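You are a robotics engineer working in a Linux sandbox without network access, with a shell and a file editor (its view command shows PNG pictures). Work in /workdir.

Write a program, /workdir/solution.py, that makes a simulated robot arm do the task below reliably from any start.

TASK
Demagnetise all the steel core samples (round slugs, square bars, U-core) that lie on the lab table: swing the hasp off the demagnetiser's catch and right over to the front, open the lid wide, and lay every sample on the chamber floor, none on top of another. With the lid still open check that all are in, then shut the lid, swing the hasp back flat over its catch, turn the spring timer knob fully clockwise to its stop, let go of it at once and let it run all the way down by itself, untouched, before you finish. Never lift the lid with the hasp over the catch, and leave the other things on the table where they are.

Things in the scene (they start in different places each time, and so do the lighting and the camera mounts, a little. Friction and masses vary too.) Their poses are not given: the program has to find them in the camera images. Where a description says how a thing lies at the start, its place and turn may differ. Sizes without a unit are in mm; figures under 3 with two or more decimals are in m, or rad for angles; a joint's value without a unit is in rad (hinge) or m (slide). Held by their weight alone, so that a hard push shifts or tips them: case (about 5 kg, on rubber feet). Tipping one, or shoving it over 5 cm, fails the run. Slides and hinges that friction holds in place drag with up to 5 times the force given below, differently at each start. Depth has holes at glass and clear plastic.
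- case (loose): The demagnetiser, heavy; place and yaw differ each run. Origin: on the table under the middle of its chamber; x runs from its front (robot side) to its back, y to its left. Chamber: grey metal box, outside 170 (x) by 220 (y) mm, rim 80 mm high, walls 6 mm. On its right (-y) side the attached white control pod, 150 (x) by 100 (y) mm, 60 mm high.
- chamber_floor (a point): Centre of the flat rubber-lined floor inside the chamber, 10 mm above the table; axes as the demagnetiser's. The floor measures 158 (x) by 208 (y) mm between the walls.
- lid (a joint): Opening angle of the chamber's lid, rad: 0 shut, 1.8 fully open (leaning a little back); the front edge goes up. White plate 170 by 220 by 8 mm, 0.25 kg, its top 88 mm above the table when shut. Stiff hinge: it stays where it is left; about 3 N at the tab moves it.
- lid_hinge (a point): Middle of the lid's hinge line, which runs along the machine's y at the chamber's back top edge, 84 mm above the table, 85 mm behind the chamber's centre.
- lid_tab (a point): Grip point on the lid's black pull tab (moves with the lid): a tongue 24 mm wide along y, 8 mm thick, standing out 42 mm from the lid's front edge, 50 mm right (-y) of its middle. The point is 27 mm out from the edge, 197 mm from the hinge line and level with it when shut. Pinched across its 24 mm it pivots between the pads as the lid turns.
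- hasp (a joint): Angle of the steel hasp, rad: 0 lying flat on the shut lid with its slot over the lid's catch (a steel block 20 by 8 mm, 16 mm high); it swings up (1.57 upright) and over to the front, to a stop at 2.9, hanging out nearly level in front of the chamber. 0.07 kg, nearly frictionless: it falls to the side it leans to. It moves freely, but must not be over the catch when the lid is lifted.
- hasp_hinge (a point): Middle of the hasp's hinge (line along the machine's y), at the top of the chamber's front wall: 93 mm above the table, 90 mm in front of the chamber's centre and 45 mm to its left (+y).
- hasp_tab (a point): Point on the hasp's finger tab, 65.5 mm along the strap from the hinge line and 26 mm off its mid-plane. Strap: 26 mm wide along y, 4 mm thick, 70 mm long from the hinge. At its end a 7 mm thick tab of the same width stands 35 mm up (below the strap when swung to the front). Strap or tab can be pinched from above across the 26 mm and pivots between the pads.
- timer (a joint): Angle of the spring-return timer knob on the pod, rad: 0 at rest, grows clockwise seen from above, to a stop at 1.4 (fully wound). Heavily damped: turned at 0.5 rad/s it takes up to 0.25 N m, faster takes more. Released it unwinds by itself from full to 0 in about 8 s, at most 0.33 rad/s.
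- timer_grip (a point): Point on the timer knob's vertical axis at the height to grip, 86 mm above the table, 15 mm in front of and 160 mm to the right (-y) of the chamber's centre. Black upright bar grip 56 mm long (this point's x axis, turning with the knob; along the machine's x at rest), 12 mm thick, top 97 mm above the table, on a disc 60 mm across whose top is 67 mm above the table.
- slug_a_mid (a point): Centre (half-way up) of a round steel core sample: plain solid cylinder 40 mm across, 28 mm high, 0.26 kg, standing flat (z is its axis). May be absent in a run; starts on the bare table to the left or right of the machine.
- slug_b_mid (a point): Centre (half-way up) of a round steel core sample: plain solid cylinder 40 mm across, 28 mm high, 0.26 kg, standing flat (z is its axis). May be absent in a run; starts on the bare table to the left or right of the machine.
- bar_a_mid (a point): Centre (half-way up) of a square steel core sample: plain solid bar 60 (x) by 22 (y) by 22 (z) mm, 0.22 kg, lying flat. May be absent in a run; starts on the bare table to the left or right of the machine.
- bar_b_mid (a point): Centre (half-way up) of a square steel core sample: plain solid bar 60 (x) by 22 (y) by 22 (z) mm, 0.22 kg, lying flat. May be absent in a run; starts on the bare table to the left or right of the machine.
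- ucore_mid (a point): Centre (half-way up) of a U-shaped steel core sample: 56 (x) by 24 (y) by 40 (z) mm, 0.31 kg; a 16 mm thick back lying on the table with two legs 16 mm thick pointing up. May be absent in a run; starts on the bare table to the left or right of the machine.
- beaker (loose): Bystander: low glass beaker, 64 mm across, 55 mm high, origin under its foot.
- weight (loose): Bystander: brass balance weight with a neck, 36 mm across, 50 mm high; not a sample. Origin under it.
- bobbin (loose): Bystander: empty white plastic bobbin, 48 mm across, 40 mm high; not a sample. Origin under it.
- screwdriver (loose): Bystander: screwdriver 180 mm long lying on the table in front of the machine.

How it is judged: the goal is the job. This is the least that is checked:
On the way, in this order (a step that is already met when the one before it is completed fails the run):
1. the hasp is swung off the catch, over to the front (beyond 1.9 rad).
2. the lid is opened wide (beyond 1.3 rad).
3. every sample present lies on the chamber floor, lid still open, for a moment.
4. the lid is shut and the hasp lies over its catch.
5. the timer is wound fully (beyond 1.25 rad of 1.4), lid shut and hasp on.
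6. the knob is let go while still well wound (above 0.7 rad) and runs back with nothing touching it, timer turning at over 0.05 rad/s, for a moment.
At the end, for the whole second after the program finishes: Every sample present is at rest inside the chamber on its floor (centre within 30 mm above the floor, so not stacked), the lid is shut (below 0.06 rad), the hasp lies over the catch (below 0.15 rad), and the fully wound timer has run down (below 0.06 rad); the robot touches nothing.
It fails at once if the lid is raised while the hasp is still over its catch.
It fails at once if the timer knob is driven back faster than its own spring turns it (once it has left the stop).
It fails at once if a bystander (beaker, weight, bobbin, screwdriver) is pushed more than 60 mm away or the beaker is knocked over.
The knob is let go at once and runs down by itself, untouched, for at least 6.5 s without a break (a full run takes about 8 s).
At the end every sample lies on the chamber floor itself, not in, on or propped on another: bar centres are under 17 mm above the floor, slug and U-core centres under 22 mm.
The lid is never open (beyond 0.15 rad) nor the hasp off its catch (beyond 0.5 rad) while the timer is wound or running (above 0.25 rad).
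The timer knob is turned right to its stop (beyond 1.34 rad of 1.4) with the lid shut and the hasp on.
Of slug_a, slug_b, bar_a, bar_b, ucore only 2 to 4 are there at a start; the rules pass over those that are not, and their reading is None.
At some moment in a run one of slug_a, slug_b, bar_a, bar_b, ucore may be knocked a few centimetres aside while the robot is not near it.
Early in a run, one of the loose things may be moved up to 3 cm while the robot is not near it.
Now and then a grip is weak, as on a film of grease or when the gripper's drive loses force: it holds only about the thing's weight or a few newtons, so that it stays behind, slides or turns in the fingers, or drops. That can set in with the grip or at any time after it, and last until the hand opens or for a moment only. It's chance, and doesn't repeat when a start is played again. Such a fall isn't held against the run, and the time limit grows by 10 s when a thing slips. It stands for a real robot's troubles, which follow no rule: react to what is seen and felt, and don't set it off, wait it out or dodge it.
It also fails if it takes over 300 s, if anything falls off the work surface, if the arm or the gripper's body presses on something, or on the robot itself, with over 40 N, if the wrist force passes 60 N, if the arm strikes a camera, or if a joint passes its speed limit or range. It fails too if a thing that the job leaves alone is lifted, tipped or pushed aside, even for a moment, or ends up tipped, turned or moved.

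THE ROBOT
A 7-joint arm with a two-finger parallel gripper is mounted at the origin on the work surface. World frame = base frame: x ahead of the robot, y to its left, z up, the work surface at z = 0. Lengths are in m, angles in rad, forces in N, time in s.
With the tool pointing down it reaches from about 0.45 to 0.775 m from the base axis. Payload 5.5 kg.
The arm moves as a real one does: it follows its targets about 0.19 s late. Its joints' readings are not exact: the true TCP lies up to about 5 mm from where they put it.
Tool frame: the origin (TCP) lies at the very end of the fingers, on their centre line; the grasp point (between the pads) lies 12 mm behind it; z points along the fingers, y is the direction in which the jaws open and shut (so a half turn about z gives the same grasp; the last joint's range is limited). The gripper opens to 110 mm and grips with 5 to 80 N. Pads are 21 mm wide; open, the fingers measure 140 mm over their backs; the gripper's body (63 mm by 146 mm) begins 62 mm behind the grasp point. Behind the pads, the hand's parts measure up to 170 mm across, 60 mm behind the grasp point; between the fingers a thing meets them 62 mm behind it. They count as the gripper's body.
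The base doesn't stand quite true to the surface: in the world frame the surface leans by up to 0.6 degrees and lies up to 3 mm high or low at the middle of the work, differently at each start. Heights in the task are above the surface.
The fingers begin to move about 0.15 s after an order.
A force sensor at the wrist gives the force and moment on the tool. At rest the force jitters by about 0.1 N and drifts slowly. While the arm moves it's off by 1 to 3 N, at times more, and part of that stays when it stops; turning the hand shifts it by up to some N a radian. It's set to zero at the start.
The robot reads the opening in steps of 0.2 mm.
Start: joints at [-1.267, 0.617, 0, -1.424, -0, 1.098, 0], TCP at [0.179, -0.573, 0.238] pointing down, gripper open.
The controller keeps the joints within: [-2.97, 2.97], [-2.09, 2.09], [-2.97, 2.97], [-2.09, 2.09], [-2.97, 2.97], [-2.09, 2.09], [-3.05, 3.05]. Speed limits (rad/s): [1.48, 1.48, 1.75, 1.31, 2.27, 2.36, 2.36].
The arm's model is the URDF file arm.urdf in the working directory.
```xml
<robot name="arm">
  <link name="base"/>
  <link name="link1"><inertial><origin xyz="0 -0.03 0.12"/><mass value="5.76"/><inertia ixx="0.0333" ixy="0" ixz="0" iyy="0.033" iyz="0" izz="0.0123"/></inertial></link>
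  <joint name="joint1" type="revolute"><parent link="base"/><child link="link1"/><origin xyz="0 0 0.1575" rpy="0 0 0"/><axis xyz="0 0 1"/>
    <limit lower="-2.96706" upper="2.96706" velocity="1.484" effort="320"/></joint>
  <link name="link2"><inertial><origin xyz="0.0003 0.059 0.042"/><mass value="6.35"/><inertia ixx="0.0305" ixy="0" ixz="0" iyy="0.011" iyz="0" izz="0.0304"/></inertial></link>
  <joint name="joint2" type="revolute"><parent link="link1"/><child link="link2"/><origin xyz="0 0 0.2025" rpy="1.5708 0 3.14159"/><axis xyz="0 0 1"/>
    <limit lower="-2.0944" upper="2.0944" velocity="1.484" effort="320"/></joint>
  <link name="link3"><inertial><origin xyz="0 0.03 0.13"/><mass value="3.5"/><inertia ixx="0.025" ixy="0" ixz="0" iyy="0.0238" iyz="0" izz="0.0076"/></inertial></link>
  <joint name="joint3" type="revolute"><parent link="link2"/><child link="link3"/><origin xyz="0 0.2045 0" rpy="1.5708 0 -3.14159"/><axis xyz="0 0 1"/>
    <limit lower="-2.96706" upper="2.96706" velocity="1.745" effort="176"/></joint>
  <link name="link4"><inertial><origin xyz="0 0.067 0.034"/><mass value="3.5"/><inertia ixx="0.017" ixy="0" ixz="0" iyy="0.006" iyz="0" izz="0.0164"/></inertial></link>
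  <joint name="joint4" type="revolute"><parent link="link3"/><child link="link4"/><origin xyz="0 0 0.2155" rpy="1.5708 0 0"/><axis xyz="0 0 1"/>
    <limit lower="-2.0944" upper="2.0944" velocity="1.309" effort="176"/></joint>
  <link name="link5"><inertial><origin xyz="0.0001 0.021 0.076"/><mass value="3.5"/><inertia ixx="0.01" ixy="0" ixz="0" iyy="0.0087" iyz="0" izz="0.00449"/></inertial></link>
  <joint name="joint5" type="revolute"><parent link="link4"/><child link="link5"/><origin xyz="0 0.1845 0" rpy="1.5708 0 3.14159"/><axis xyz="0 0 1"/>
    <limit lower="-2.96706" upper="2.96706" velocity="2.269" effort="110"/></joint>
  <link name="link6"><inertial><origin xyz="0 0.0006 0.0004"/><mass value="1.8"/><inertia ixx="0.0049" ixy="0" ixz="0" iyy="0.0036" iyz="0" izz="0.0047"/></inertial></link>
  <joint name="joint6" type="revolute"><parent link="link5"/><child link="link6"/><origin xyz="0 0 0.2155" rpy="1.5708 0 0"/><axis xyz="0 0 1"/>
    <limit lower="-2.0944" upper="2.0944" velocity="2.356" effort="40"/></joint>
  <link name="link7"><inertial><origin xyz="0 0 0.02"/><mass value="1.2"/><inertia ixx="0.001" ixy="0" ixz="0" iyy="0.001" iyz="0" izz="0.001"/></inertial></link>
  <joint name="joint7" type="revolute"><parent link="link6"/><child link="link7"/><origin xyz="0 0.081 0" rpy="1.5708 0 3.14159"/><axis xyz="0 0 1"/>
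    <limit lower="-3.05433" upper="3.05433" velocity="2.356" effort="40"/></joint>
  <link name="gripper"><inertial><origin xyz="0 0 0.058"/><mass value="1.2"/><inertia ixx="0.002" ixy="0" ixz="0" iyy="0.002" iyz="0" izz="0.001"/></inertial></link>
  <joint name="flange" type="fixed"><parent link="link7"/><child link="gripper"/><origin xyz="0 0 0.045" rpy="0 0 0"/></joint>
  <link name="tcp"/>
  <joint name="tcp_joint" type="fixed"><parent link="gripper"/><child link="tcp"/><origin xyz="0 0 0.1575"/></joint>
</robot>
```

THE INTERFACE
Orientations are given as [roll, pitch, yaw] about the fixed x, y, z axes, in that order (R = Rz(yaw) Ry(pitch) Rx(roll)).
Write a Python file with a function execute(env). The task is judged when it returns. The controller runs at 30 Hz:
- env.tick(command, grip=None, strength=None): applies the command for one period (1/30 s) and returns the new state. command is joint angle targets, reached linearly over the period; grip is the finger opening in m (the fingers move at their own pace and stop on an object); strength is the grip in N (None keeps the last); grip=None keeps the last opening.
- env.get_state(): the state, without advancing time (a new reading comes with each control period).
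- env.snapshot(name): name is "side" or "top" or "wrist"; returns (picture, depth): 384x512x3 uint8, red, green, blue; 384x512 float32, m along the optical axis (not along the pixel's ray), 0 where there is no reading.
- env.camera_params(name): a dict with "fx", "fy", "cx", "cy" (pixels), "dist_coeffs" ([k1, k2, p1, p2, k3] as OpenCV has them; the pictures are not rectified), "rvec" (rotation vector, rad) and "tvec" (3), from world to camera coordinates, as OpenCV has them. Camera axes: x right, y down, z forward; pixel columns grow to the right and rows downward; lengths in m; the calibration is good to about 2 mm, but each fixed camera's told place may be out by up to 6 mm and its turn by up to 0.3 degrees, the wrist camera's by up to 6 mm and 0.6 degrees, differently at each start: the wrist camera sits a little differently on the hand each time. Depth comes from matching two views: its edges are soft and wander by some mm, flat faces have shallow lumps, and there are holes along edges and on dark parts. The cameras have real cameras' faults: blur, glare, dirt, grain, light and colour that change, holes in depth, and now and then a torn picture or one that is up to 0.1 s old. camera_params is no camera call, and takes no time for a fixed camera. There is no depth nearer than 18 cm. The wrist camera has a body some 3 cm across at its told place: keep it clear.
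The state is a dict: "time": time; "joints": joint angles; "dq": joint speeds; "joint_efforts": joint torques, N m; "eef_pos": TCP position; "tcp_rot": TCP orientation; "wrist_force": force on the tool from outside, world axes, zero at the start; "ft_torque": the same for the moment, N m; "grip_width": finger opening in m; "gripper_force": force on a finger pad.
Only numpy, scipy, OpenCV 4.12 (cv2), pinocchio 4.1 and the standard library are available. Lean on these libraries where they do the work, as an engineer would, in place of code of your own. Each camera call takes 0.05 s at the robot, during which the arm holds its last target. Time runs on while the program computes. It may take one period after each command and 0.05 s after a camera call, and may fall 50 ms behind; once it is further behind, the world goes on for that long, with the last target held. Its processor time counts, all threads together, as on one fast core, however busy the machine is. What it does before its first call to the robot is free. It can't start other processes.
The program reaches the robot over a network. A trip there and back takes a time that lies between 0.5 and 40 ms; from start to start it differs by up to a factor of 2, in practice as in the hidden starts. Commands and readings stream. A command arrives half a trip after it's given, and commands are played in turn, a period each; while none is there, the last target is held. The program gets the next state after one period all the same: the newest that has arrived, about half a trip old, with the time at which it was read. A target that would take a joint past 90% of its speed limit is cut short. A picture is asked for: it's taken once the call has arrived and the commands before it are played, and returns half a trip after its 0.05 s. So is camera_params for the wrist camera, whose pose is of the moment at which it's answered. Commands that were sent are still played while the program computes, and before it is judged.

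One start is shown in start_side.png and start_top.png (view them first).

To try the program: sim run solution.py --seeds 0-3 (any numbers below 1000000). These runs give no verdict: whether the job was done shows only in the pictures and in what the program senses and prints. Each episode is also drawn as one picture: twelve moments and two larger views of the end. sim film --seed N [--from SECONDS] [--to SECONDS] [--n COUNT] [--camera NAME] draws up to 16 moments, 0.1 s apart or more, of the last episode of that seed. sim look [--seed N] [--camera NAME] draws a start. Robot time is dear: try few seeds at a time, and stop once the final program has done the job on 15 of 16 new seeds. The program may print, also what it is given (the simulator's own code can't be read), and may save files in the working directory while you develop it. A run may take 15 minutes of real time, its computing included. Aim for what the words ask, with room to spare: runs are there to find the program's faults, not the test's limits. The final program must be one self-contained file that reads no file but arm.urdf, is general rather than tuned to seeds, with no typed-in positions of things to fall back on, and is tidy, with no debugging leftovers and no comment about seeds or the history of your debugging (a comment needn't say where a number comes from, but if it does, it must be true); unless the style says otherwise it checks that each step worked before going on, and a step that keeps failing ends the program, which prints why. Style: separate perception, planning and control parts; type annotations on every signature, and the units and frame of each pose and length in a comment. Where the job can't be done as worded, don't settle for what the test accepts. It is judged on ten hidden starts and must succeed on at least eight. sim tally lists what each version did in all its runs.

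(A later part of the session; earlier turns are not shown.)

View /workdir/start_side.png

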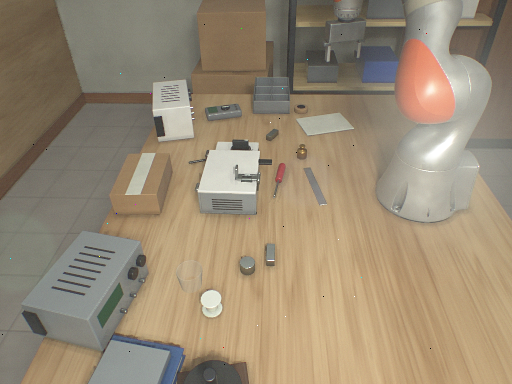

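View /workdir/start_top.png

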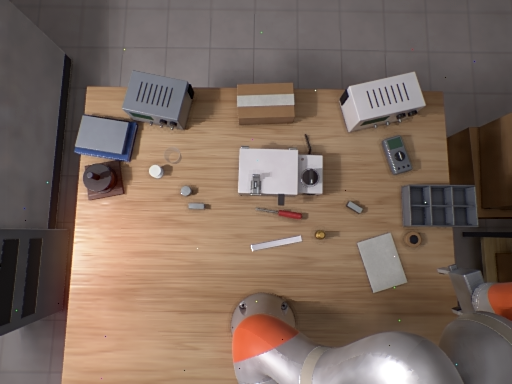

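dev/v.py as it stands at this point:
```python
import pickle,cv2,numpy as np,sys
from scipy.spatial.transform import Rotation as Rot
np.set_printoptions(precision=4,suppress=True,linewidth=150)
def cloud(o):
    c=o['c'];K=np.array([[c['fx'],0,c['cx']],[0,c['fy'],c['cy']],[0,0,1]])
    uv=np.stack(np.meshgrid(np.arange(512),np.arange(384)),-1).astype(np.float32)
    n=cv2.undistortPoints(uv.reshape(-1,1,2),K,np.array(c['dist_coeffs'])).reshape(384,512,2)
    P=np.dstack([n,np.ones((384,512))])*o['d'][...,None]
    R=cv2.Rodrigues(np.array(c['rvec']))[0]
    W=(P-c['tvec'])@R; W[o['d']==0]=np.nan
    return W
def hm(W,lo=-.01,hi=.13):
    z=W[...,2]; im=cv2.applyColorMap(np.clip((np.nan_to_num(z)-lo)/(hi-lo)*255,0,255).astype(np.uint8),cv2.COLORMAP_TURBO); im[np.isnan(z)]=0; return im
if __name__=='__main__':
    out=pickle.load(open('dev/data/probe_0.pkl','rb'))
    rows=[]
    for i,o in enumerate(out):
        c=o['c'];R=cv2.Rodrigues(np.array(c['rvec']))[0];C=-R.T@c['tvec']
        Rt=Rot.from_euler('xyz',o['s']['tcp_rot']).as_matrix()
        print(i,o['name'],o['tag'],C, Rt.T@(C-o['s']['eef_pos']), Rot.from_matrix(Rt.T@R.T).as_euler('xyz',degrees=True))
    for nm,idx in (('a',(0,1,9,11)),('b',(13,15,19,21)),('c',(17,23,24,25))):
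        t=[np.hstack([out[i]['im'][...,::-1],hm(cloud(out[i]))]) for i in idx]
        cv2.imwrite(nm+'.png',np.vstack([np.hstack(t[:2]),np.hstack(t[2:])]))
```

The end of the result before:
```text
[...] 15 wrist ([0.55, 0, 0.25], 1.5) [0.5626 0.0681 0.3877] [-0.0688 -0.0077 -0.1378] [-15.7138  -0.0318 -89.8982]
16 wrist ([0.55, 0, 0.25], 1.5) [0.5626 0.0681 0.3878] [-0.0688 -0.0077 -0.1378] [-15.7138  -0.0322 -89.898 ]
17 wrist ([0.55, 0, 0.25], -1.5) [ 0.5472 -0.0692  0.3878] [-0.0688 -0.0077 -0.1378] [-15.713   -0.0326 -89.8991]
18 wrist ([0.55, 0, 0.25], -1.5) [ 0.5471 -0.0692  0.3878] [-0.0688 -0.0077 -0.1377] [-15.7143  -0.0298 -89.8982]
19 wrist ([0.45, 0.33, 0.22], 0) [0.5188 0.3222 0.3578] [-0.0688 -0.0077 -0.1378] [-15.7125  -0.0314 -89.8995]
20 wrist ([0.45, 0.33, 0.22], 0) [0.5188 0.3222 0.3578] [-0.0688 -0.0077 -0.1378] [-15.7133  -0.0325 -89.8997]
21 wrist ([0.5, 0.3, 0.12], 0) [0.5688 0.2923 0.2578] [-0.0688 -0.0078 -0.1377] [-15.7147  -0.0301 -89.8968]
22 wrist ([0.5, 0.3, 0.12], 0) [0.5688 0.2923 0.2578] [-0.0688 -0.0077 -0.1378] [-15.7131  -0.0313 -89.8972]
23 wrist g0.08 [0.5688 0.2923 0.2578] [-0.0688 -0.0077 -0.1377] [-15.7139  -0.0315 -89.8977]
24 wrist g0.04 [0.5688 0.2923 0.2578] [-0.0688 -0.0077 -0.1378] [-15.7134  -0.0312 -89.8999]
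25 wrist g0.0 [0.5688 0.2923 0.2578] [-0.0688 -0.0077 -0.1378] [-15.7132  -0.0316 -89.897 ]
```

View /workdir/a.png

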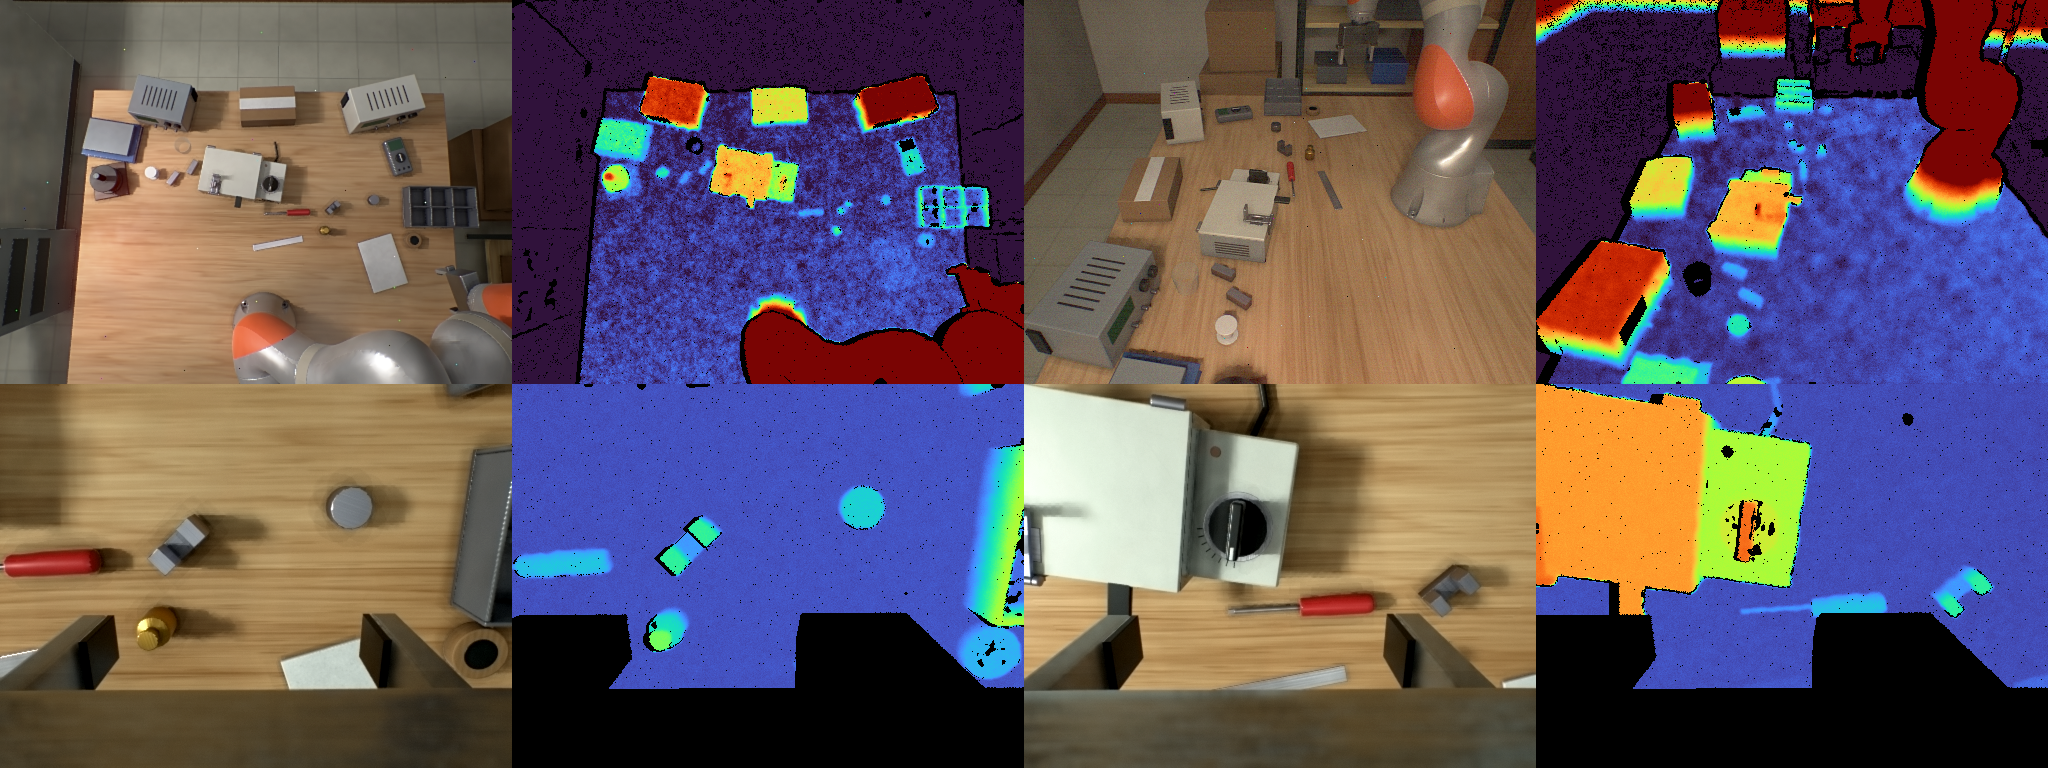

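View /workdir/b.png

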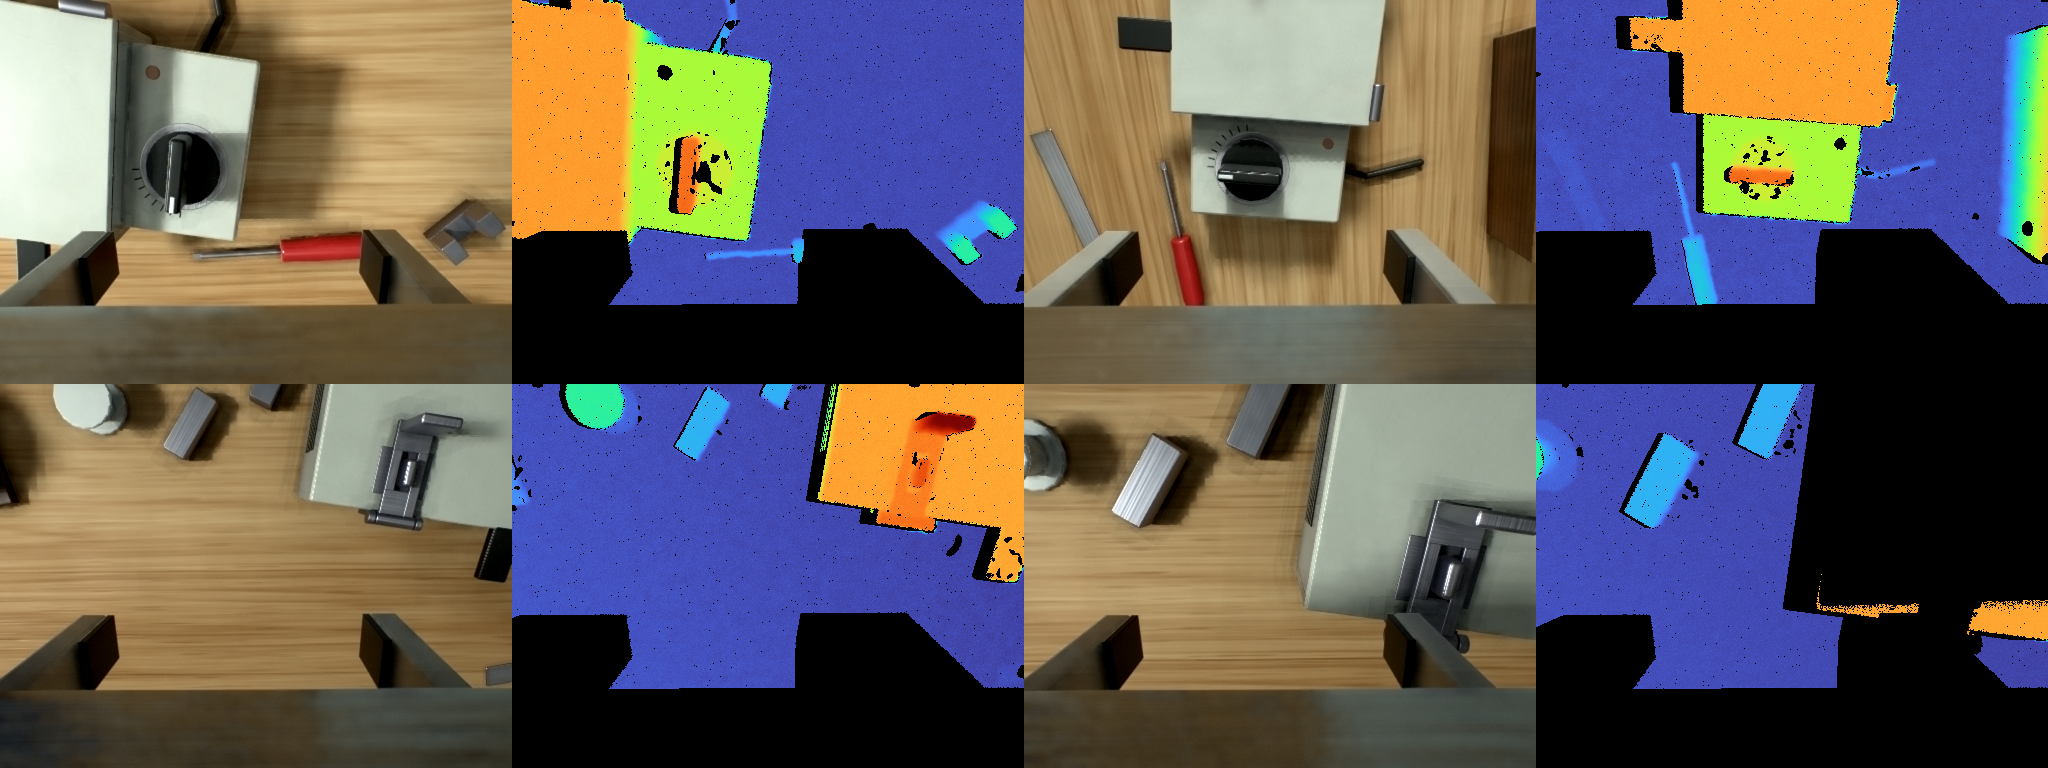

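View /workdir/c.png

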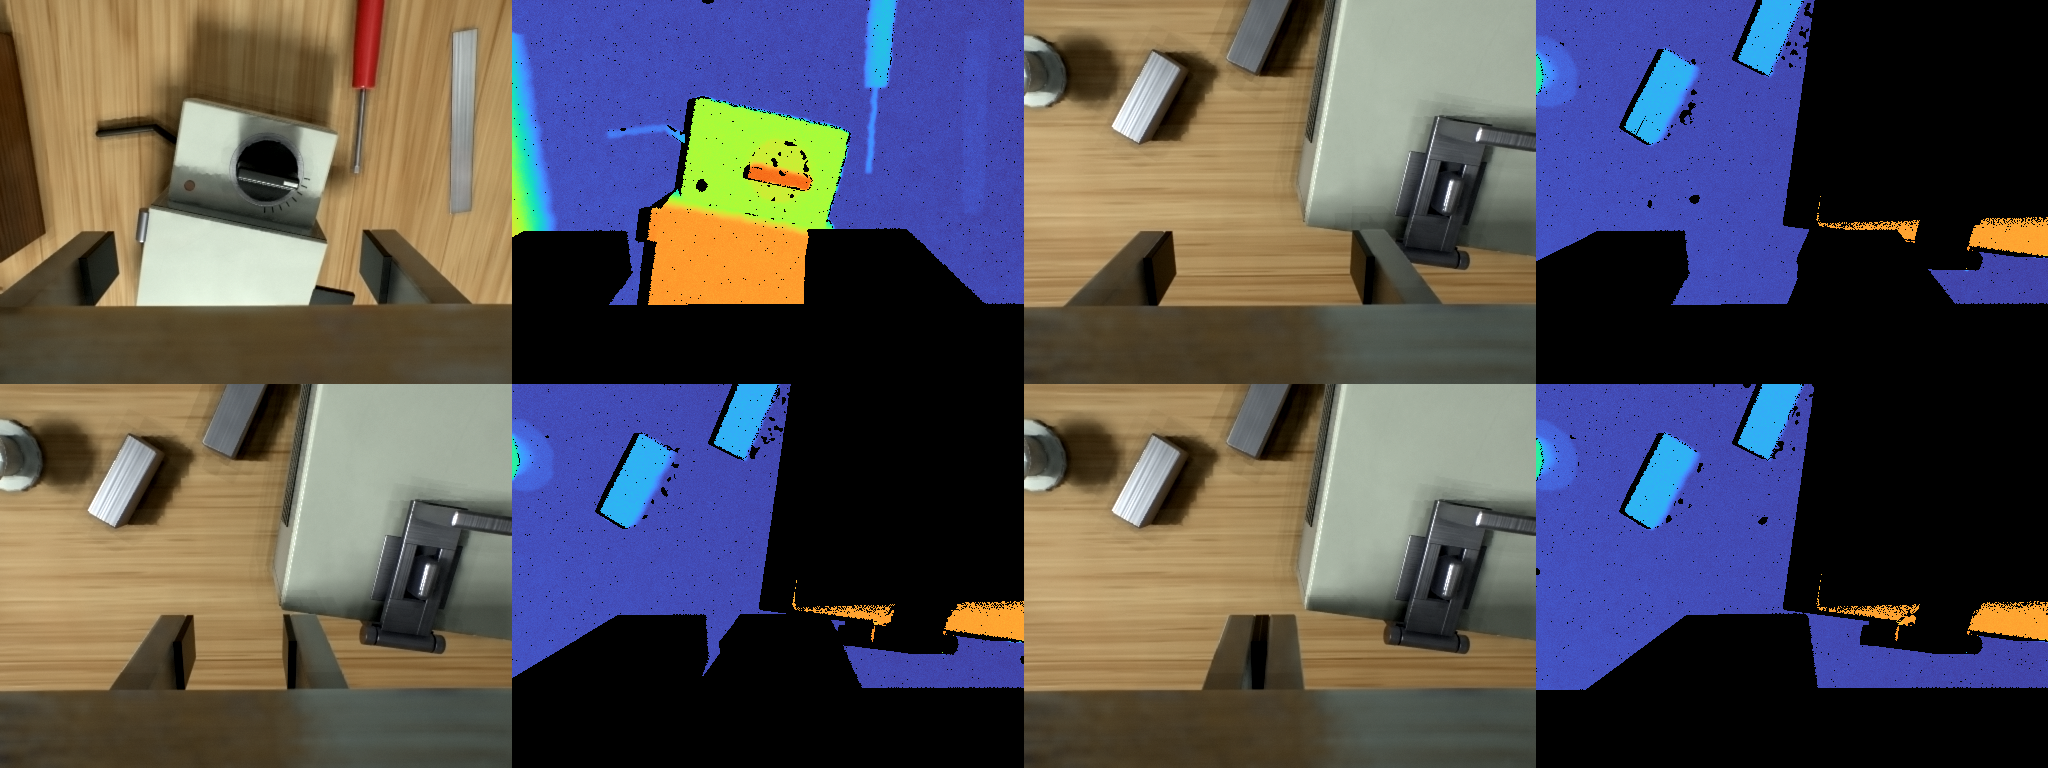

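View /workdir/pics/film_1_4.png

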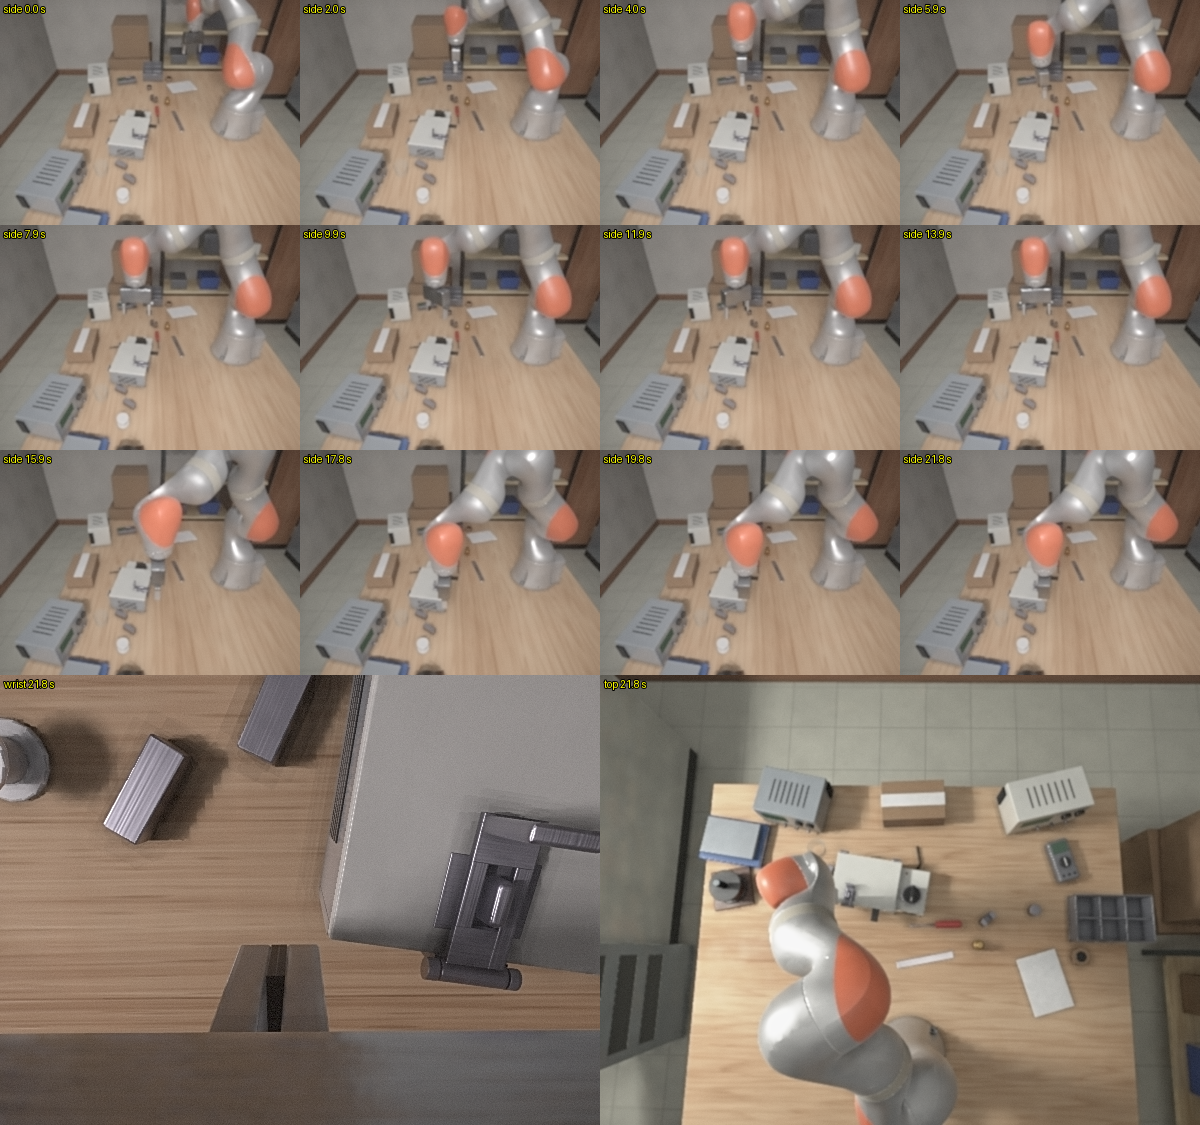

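```bash
cd /workdir; cat > dev/a1.py <<'EOF'
import sys; sys.path.insert(0,'dev')
from v import *
out=pickle.load(open('dev/data/probe_0.pkl','rb'))
ims=[]
for i in (0,3,1,9,10,11,12,13,15,17,19,21):
    o=out[i];W=cloud(o);P=W[np.isfinite(W[...,2])]
    T=P[(abs(P[:,2])<.015)&(P[:,0]>.1)&(abs(P[:,1])<.6)&(P[:,0]<.9)]
    for t in (.015,.006,.003 if i>8 else .006):
        A=np.c_[T[:,:2]-[.55,0],np.ones(len(T))];c=np.linalg.lstsq(A,T[:,2],rcond=None)[0];r=T[:,2]-A@c;T=T[abs(r)<t]
    h=P[:,2]-np.c_[P[:,:2]-[.55,0],np.ones(len(P))]@c
    b=(abs(P[:,0]-.6)<.12)&(abs(P[:,1]-.1)<.25)
    f=lambda z:(np.median(h[b&(abs(h-z)<.006)]).round(4) if (b&(abs(h-z)<.006)).sum()>200 else None)
    print(i,o['name'],o['tag'],c,r.std().round(4),f(.088),f(.06))
    if i in (11,13,15,17,19,0):
        H=np.zeros((500,700),np.float32)-1
        u=((.35-P[:,1])*1400).astype(int);v=((.8-P[:,0])*1400).astype(int);k=(u>=0)&(u<700)&(v>=0)&(v<500)
        np.maximum.at(H,(v[k],u[k]),h[k].astype(np.float32));H=cv2.dilate(H,np.ones((2,2)))
        im=hm(np.dstack([H,H,np.where(H<-.5,np.nan,H)]));im[::70]=255;im[:,::70]=255;ims.append(im)
cv2.imwrite('a.png',np.vstack([np.hstack(ims[:3]),np.hstack(ims[3:])]))
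o=out[21];W=cloud(o)
a=[cv2.resize(x,None,fx=2,fy=2,interpolation=cv2.INTER_NEAREST) for x in (out[19]['im'][...,::-1],hm(cloud(out[19]),.07,.14),out[13]['im'][...,::-1],hm(cloud(out[13]),.05,.11))]
cv2.imwrite('b.png',np.vstack([np.hstack(a[:2]),np.hstack(a[2:])]))
EOF
python3 dev/a1.py
```

View /workdir/a.png

View /workdir/b.png

```text
0 top start [-0.0078 -0.0026 -0.0036] 0.003 0.088 0.0601
3 top start [-0.0073 -0.0025 -0.0037] 0.0029 0.0879 0.0605
1 side start [-0.0077  0.0001 -0.0016] 0.0024 0.088 0.06
9 wrist ([0.45, -0.33, 0.22], 0) [-0.0019 -0.0022  0.0017] 0.0009 None None
10 wrist ([0.45, -0.33, 0.22], 0) [-0.0019 -0.0022  0.0017] 0.0009 None None
11 wrist ([0.52, -0.05, 0.28], 0) [-0.0018  0.0018  0.0018] 0.001 0.0882 0.0602
12 wrist ([0.52, -0.05, 0.28], 0) [-0.0019  0.0016  0.0018] 0.001 0.0883 0.0603
13 wrist ([0.52, -0.05, 0.2], 0) [-0.0015  0.0024  0.0016] 0.0009 0.0882 0.0602
15 wrist ([0.55, 0, 0.25], 1.5) [-0.0018 -0.0028  0.0016] 0.001 0.0882 0.0602
17 wrist ([0.55, 0, 0.25], -1.5) [0.0036 0.0028 0.0016] 0.001 0.0882 0.0602
19 wrist ([0.45, 0.33, 0.22], 0) [-0.0033  0.0069 -0.0012] 0.0009 0.0882 None
21 wrist ([0.5, 0.3, 0.12], 0) [-0.0024  0.0081 -0.0016] 0.001 0.0882 None
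```

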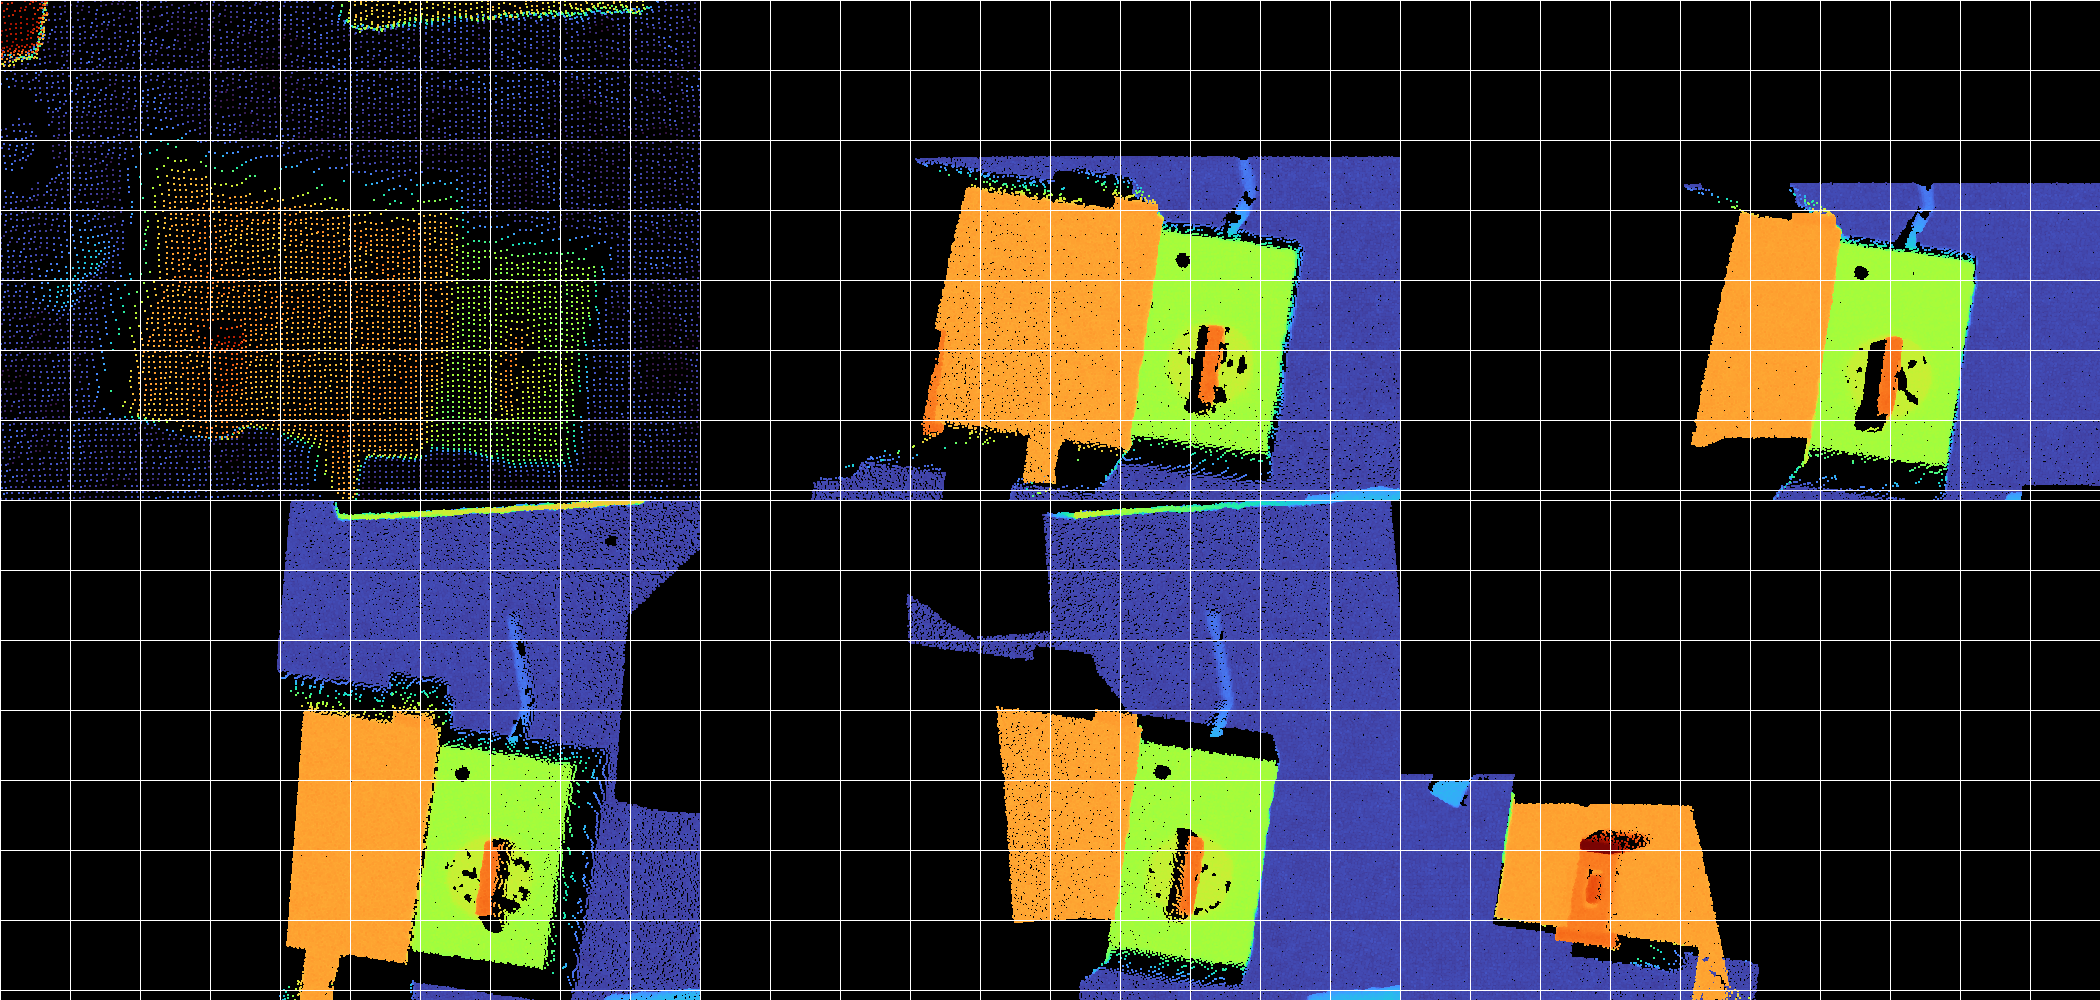

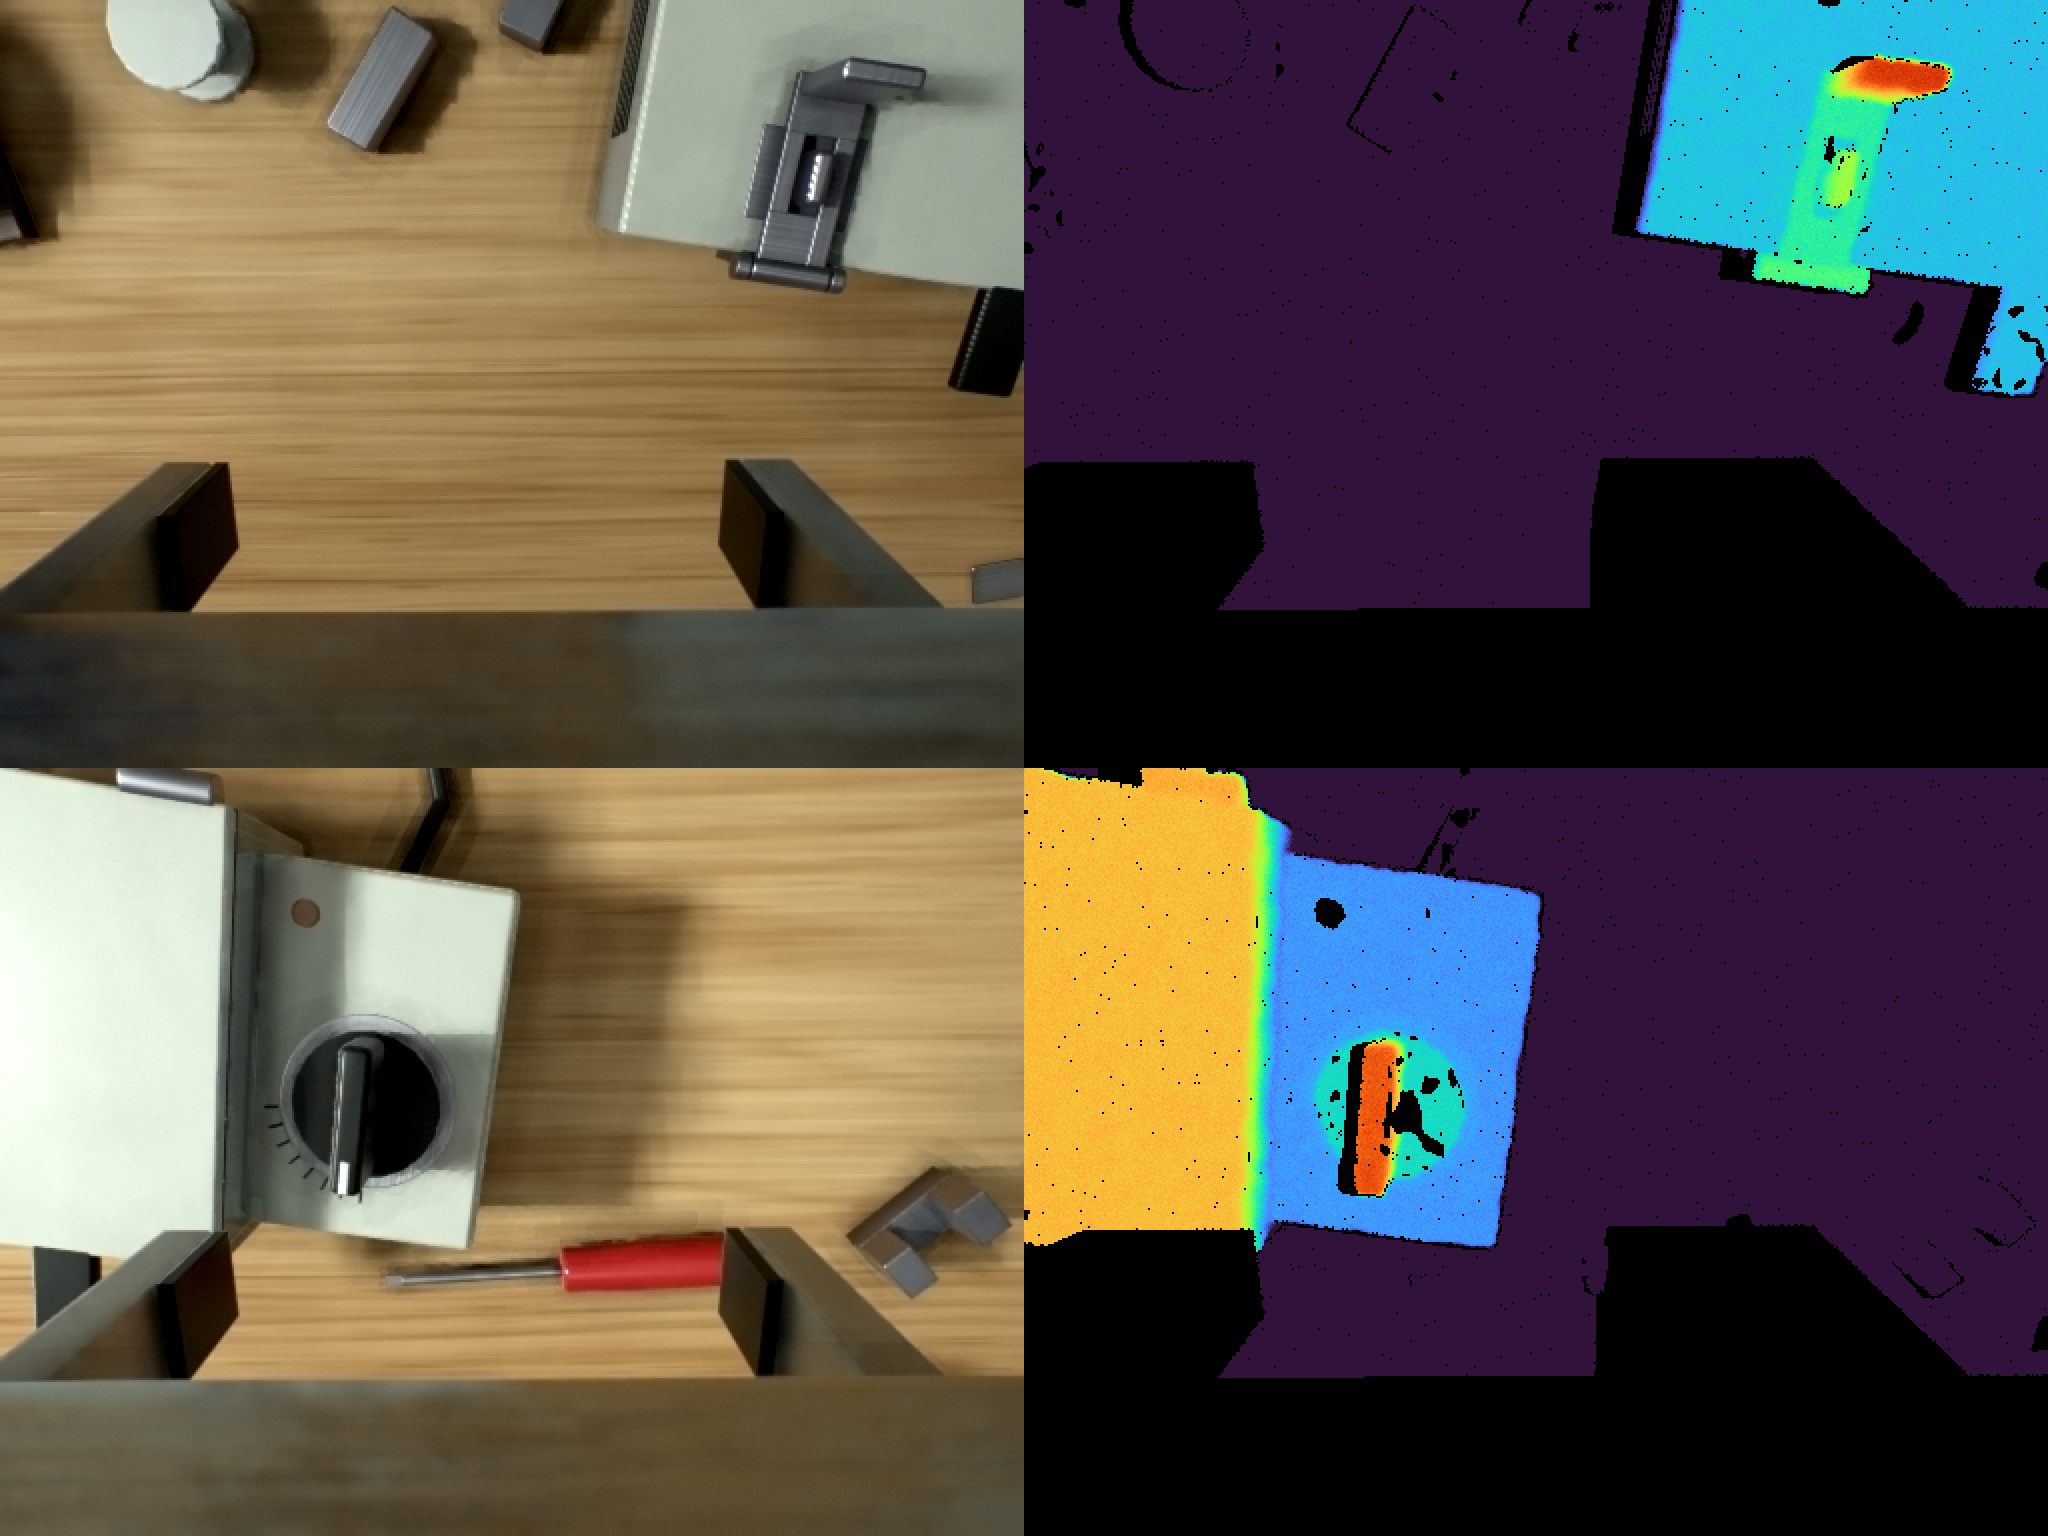

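```bash
cd /workdir; cat > solution.py <<'EOF'
"""Load the steel core samples into the demagnetiser, shut it and run its timer.

Units: m, rad, s, N, N m throughout.  Frames:
  world    the robot's base frame, as its joint readings have it.
  level    world x, y of a point's foot on the table, and its height above the table.
  machine  on the table under the chamber's middle; x to the back, y to the left, z up.
  tool     at the fingertips (TCP); z along the fingers, y along the jaws' travel.
Poses are pinocchio SE3 objects in the world frame unless a comment says otherwise.
"""
from __future__ import annotations

from dataclasses import dataclass, replace
from itertools import product
from typing import Any, Callable, Iterable, Optional, Sequence

import cv2
import numpy as np
import pinocchio as pin
from scipy import ndimage
from scipy.optimize import least_squares
from scipy.spatial.transform import Rotation

Array = np.ndarray
Pose = pin.SE3
Path = Callable[[float], Pose]  # progress from 0 to 1 -> TCP pose, world

# ======================================================================================
# What the task says about the things (m, machine frame; half sizes are along x, y)
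# ======================================================================================
CHAMBER_HALF = np.array([0.085, 0.110])
FLOOR_HALF = np.array([0.079, 0.104])
POD_HALF = np.array([0.075, 0.050])
POD_CENTRE = np.array([0.0, -0.160])
FLOOR_Z, POD_Z, RIM_Z, LID_Z = 0.010, 0.060, 0.080, 0.088
KNOB_GRIP = np.array([-0.015, -0.160, 0.086])
KNOB_TOP_Z, KNOB_RADIUS, KNOB_THICKNESS = 0.097, 0.030, 0.012
KNOB_STOP = 1.4  # rad, clockwise from above
KNOB_RUN_TIME = 8.0  # s

# The hand (m, tool frame)
PAD_DEPTH = 0.012  # the grasp point lies this far behind the TCP
FINGER_HALF_WIDTH, FINGER_THICKNESS = 0.0105, 0.015
FULL_OPENING = 0.110
PERIOD = 1 / 30  # s


@dataclass(frozen=True)
class Flap:
    """A part hinged about the machine's y axis, and how to swing it by its tab."""

    name: str
    hinge: tuple[float, float, float]  # m, machine: hinge line abreast of the tab
    side: float  # +1 if the shut part points to the machine's back, -1 if to its front
    along: float  # m: grip point's distance from the hinge along the part ...
    off: float  # m: ... and off its mid-plane
    width: float  # m: the tab, across the jaws
    strength: float  # N: grip
    lean: float  # rad of outward hand tilt per rad of opening, to stay within reach
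    rate: float  # rad/s: mean swinging speed

    def tab(self, angle: float) -> Array:
        """Grip point (m, machine) at an opening angle (rad)."""
        c, s = np.cos(angle), np.sin(angle)
        return np.array(self.hinge) + [self.side * (self.along * c - self.off * s), 0.0,
                                       self.along * s + self.off * c]


LID = Flap("lid", (0.085, -0.050, 0.084), -1.0, 0.197, 0.0, 0.024, 50.0, 0.25, 0.40)
HASP = Flap("hasp", (-0.090, 0.045, 0.093), 1.0, 0.0655, 0.026, 0.026, 14.0, -0.07, 0.85)
LID_OPEN, HASP_OPEN = 1.76, 2.84  # rad: just short of their stops


@dataclass(frozen=True)
class Shape:
    """One way for a sample to rest (m): its outline from above and its height."""

    name: str
    length: float
    width: float
    height: float
    round: bool = False
    lying: bool = True  # False: it stands on end, which does not count as laid down


SLUG = Shape("slug", 0.040, 0.040, 0.028, round=True)
BAR = Shape("bar", 0.060, 0.022, 0.022)
UCORE = Shape("U-core", 0.056, 0.024, 0.040)
SHAPES = (SLUG, BAR, UCORE,
          Shape("U-core on its side", 0.056, 0.040, 0.024),
          Shape("slug on its side", 0.036, 0.030, 0.040),
          Shape("bar on end", 0.022, 0.022, 0.060, lying=False),
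          Shape("U-core on end", 0.040, 0.024, 0.056, lying=False))


class JobError(Exception):
    """A step failed for good; the message says why."""


def rot2(angle: float) -> Array:
    """Plane rotation matrix of an angle (rad)."""
    c, s = np.cos(angle), np.sin(angle)
    return np.array([[c, -s], [s, c]])


def wrap(angle: float | Array) -> float | Array:
    """The angle (rad) brought into [-pi, pi)."""
    return (angle + np.pi) % (2 * np.pi) - np.pi


def box_distance(xy: Array, half: Array) -> Array:
    """Signed distance (m) of points (m, box frame) from the outline of a centred box."""
    d = np.abs(xy) - half
    return np.linalg.norm(np.maximum(d, 0), axis=-1) + np.minimum(d.max(axis=-1), 0)


@dataclass(frozen=True)
class Table:
    """The table's plane as one picture has it: z = a x + b y + c (m, world)."""

    a: float
    b: float
    c: float

    @property
    def normal(self) -> Array:
        """Upward unit normal, world."""
        n = np.array([-self.a, -self.b, 1.0])
        return n / np.linalg.norm(n)

    def level(self, points: Array) -> Array:
        """Points (m) from the world frame into the level frame."""
        n = self.normal
        height = points @ n - self.c * n[2]
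        return np.concatenate([points[..., :2] - height[..., None] * n[:2],
                               height[..., None]], axis=-1)

    def frame(self, xy: Array, yaw: float) -> Pose:
        """World pose of a frame standing on the table at xy (m, level), turned by yaw."""
        tilt = pin.exp3(np.cross([0.0, 0.0, 1.0], self.normal))
        return Pose(tilt @ pin.utils.rotate("z", float(yaw)),
                    np.array([xy[0], xy[1], self.a * xy[0] + self.b * xy[1] + self.c]))


@dataclass(frozen=True)
class Placement:
    """Where a thing stands on the table."""

    xy: Array  # m, level
    yaw: float  # rad, world
    table: Table

    @property
    def pose(self) -> Pose:
        """The thing's own frame in the world."""
        return self.table.frame(self.xy, self.yaw)

    def local(self, points: Array) -> Array:
        """Points (m; x, y and optionally z) from the level frame into the thing's."""
        return np.concatenate([(points[..., :2] - self.xy) @ rot2(self.yaw),
                               points[..., 2:]], axis=-1)

    def level(self, points: Array) -> Array:
        """Points (m; x, y and optionally z) from the thing's frame into the level one."""
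        return np.concatenate([points[..., :2] @ rot2(self.yaw).T + self.xy,
                               points[..., 2:]], axis=-1)

    def hand(self, point: Sequence[float], yaw: float = 0.0, tilt: float = 0.0) -> Pose:
        """World pose of the downward TCP at a point (m, the thing's frame).

        At yaw 0 the jaws travel along the thing's y and the camera is on its +x side;
        tilt (rad) swings the fingertips towards the camera's side.
        """
        turn = pin.utils.rotate("z", float(yaw)) @ pin.utils.rotate("y", np.pi - tilt)
        return self.pose * Pose(turn, np.array(point, dtype=float))


# ======================================================================================
# Perception
# ======================================================================================
@dataclass(frozen=True)
class View:
    """One picture with its depth turned into points."""

    colour: Array  # rows x columns x 3, RGB
    points: Array  # rows x columns x 3; m, level; NaN where there is no depth
    upward: Array  # mask of the pixels on faces that look more or less up
    rays: Array  # rows x columns x 3: the pixels' directions, world
    camera: Pose  # world
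    table: Table


@dataclass(frozen=True)
class Sample:
    """A steel piece that was seen."""

    shape: Shape
    place: Placement  # its middle; x along its length
    base: float  # m above the table: what it rests on
    known: bool = True  # False: only a steel face was seen, in no resting pose


class Camera:
    """Takes pictures and turns them into views."""

    def __init__(self, env: Any, name: str) -> None:
        self.env, self.name = env, name
        told = env.camera_params(name)
        matrix = np.array([[told["fx"], 0, told["cx"]], [0, told["fy"], told["cy"]], [0, 0, 1]])
        pixels = np.stack(np.meshgrid(np.arange(512.0), np.arange(384.0)), axis=-1)
        plane = cv2.undistortPoints(pixels.reshape(-1, 1, 2), matrix,
                                    np.asarray(told["dist_coeffs"], dtype=float))
        self.rays = np.dstack([plane.reshape(384, 512, 2), np.ones((384, 512))])  # camera
        self.told_pose = Pose(pin.exp3(np.asarray(told["rvec"], dtype=float)),
                              np.asarray(told["tvec"], dtype=float)).inverse()  # world

    def look(self, pose: Pose) -> View:
        """Take a picture with the camera standing still at a pose (world)."""
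        for _ in range(4):
            colour, depth = self.env.snapshot(self.name)
            depth = cv2.medianBlur(np.asarray(depth, dtype=np.float32), 3)
            rays = self.rays @ pose.rotation.T
            world = rays * np.where(depth > 0, depth, np.nan)[..., None] + pose.translation
            table = fit_table(world[::4, ::4].reshape(-1, 3))
            if table is not None:
                points = table.level(world)
                return View(colour, points, upward_faces(points), rays, pose, table)
        raise JobError(f"the {self.name} camera does not see the table")


def fit_table(points: Array) -> Optional[Table]:
    """The dominant plane near z = 0 among points (m, world), if there is one."""
    points = points[np.abs(points[:, 2]) < 0.025]
    if len(points) < 300:
        return None
    design = np.column_stack([points[:, :2], np.ones(len(points))])
    plane = np.array([0.0, 0.0, np.median(points[:, 2])])
    for band in (0.010, 0.006, 0.004, 0.003, 0.002, 0.002):  # m
        near = np.abs(design @ plane - points[:, 2]) < band
        plane = np.linalg.lstsq(design[near], points[near, 2], rcond=None)[0]
    return Table(*plane)


def upward_faces(points: Array) -> Array:
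    """Mask of the pixels whose surface (points: m, level) slopes less than 50 degrees."""
    valid = np.isfinite(points[..., 2])
    nearest = ndimage.distance_transform_cdt(~valid, return_distances=False, return_indices=True)
    smooth = cv2.GaussianBlur(points[tuple(nearest)].astype(np.float32), (0, 0), 1.1)
    normal = np.cross(cv2.Sobel(smooth, -1, 1, 0), cv2.Sobel(smooth, -1, 0, 1))
    return valid & (np.abs(normal[..., 2]) > 0.64 * np.linalg.norm(normal, axis=-1))


def find_machine(view: View) -> Placement:
    """Rough place of the shut machine: the best match of its lid and pod, seen from above."""
    cell, low, shape = 0.005, np.array([0.2, -0.7]), (160, 280)  # m, m level, cells
    points = view.points[np.isfinite(view.points[..., 2])]
    index = np.rint((points[:, :2] - low) / cell).astype(int)
    inside = np.all((index >= 0) & (index < shape), axis=1)
    layers = []
    for height in (LID_Z, POD_Z, 0.0):
        layer = np.zeros(shape, np.float32)
        layer[tuple(index[inside & (np.abs(points[:, 2] - height) < 0.008)].T)] = 1
        layers.append(layer)
    offsets = np.moveaxis(np.mgrid[-50:51, -50:51], 0, -1) * cell
    best = (-np.inf, None)
    for yaw in np.radians(np.arange(-60, 61, 3)):
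        lid = box_distance(offsets @ rot2(yaw), CHAMBER_HALF)
        pod = box_distance(offsets @ rot2(yaw) - POD_CENTRE, POD_HALF)
        kernels = (2.0 * (lid < 0) - (lid < 0.03), 2.0 * (pod < 0) - (pod < 0.03),
                   -1.0 * (np.minimum(lid, pod) < 0))
        score = sum(cv2.filter2D(layer, -1, kernel.astype(np.float32),
                                 borderType=cv2.BORDER_CONSTANT)
                    for layer, kernel in zip(layers, kernels))
        peak = np.unravel_index(np.argmax(score), shape)
        if score[peak] > best[0]:
            best = (score[peak], Placement(low + np.array(peak) * cell, yaw, view.table))
    if best[0] < 0.3 * 4 * CHAMBER_HALF.prod() / cell**2:
        raise JobError("the demagnetiser is not to be seen")
    return best[1]


def step_edges(view: View, height: float) -> Array:
    """Points (m, level x, y) where a face at a height (m) ends above something lower."""
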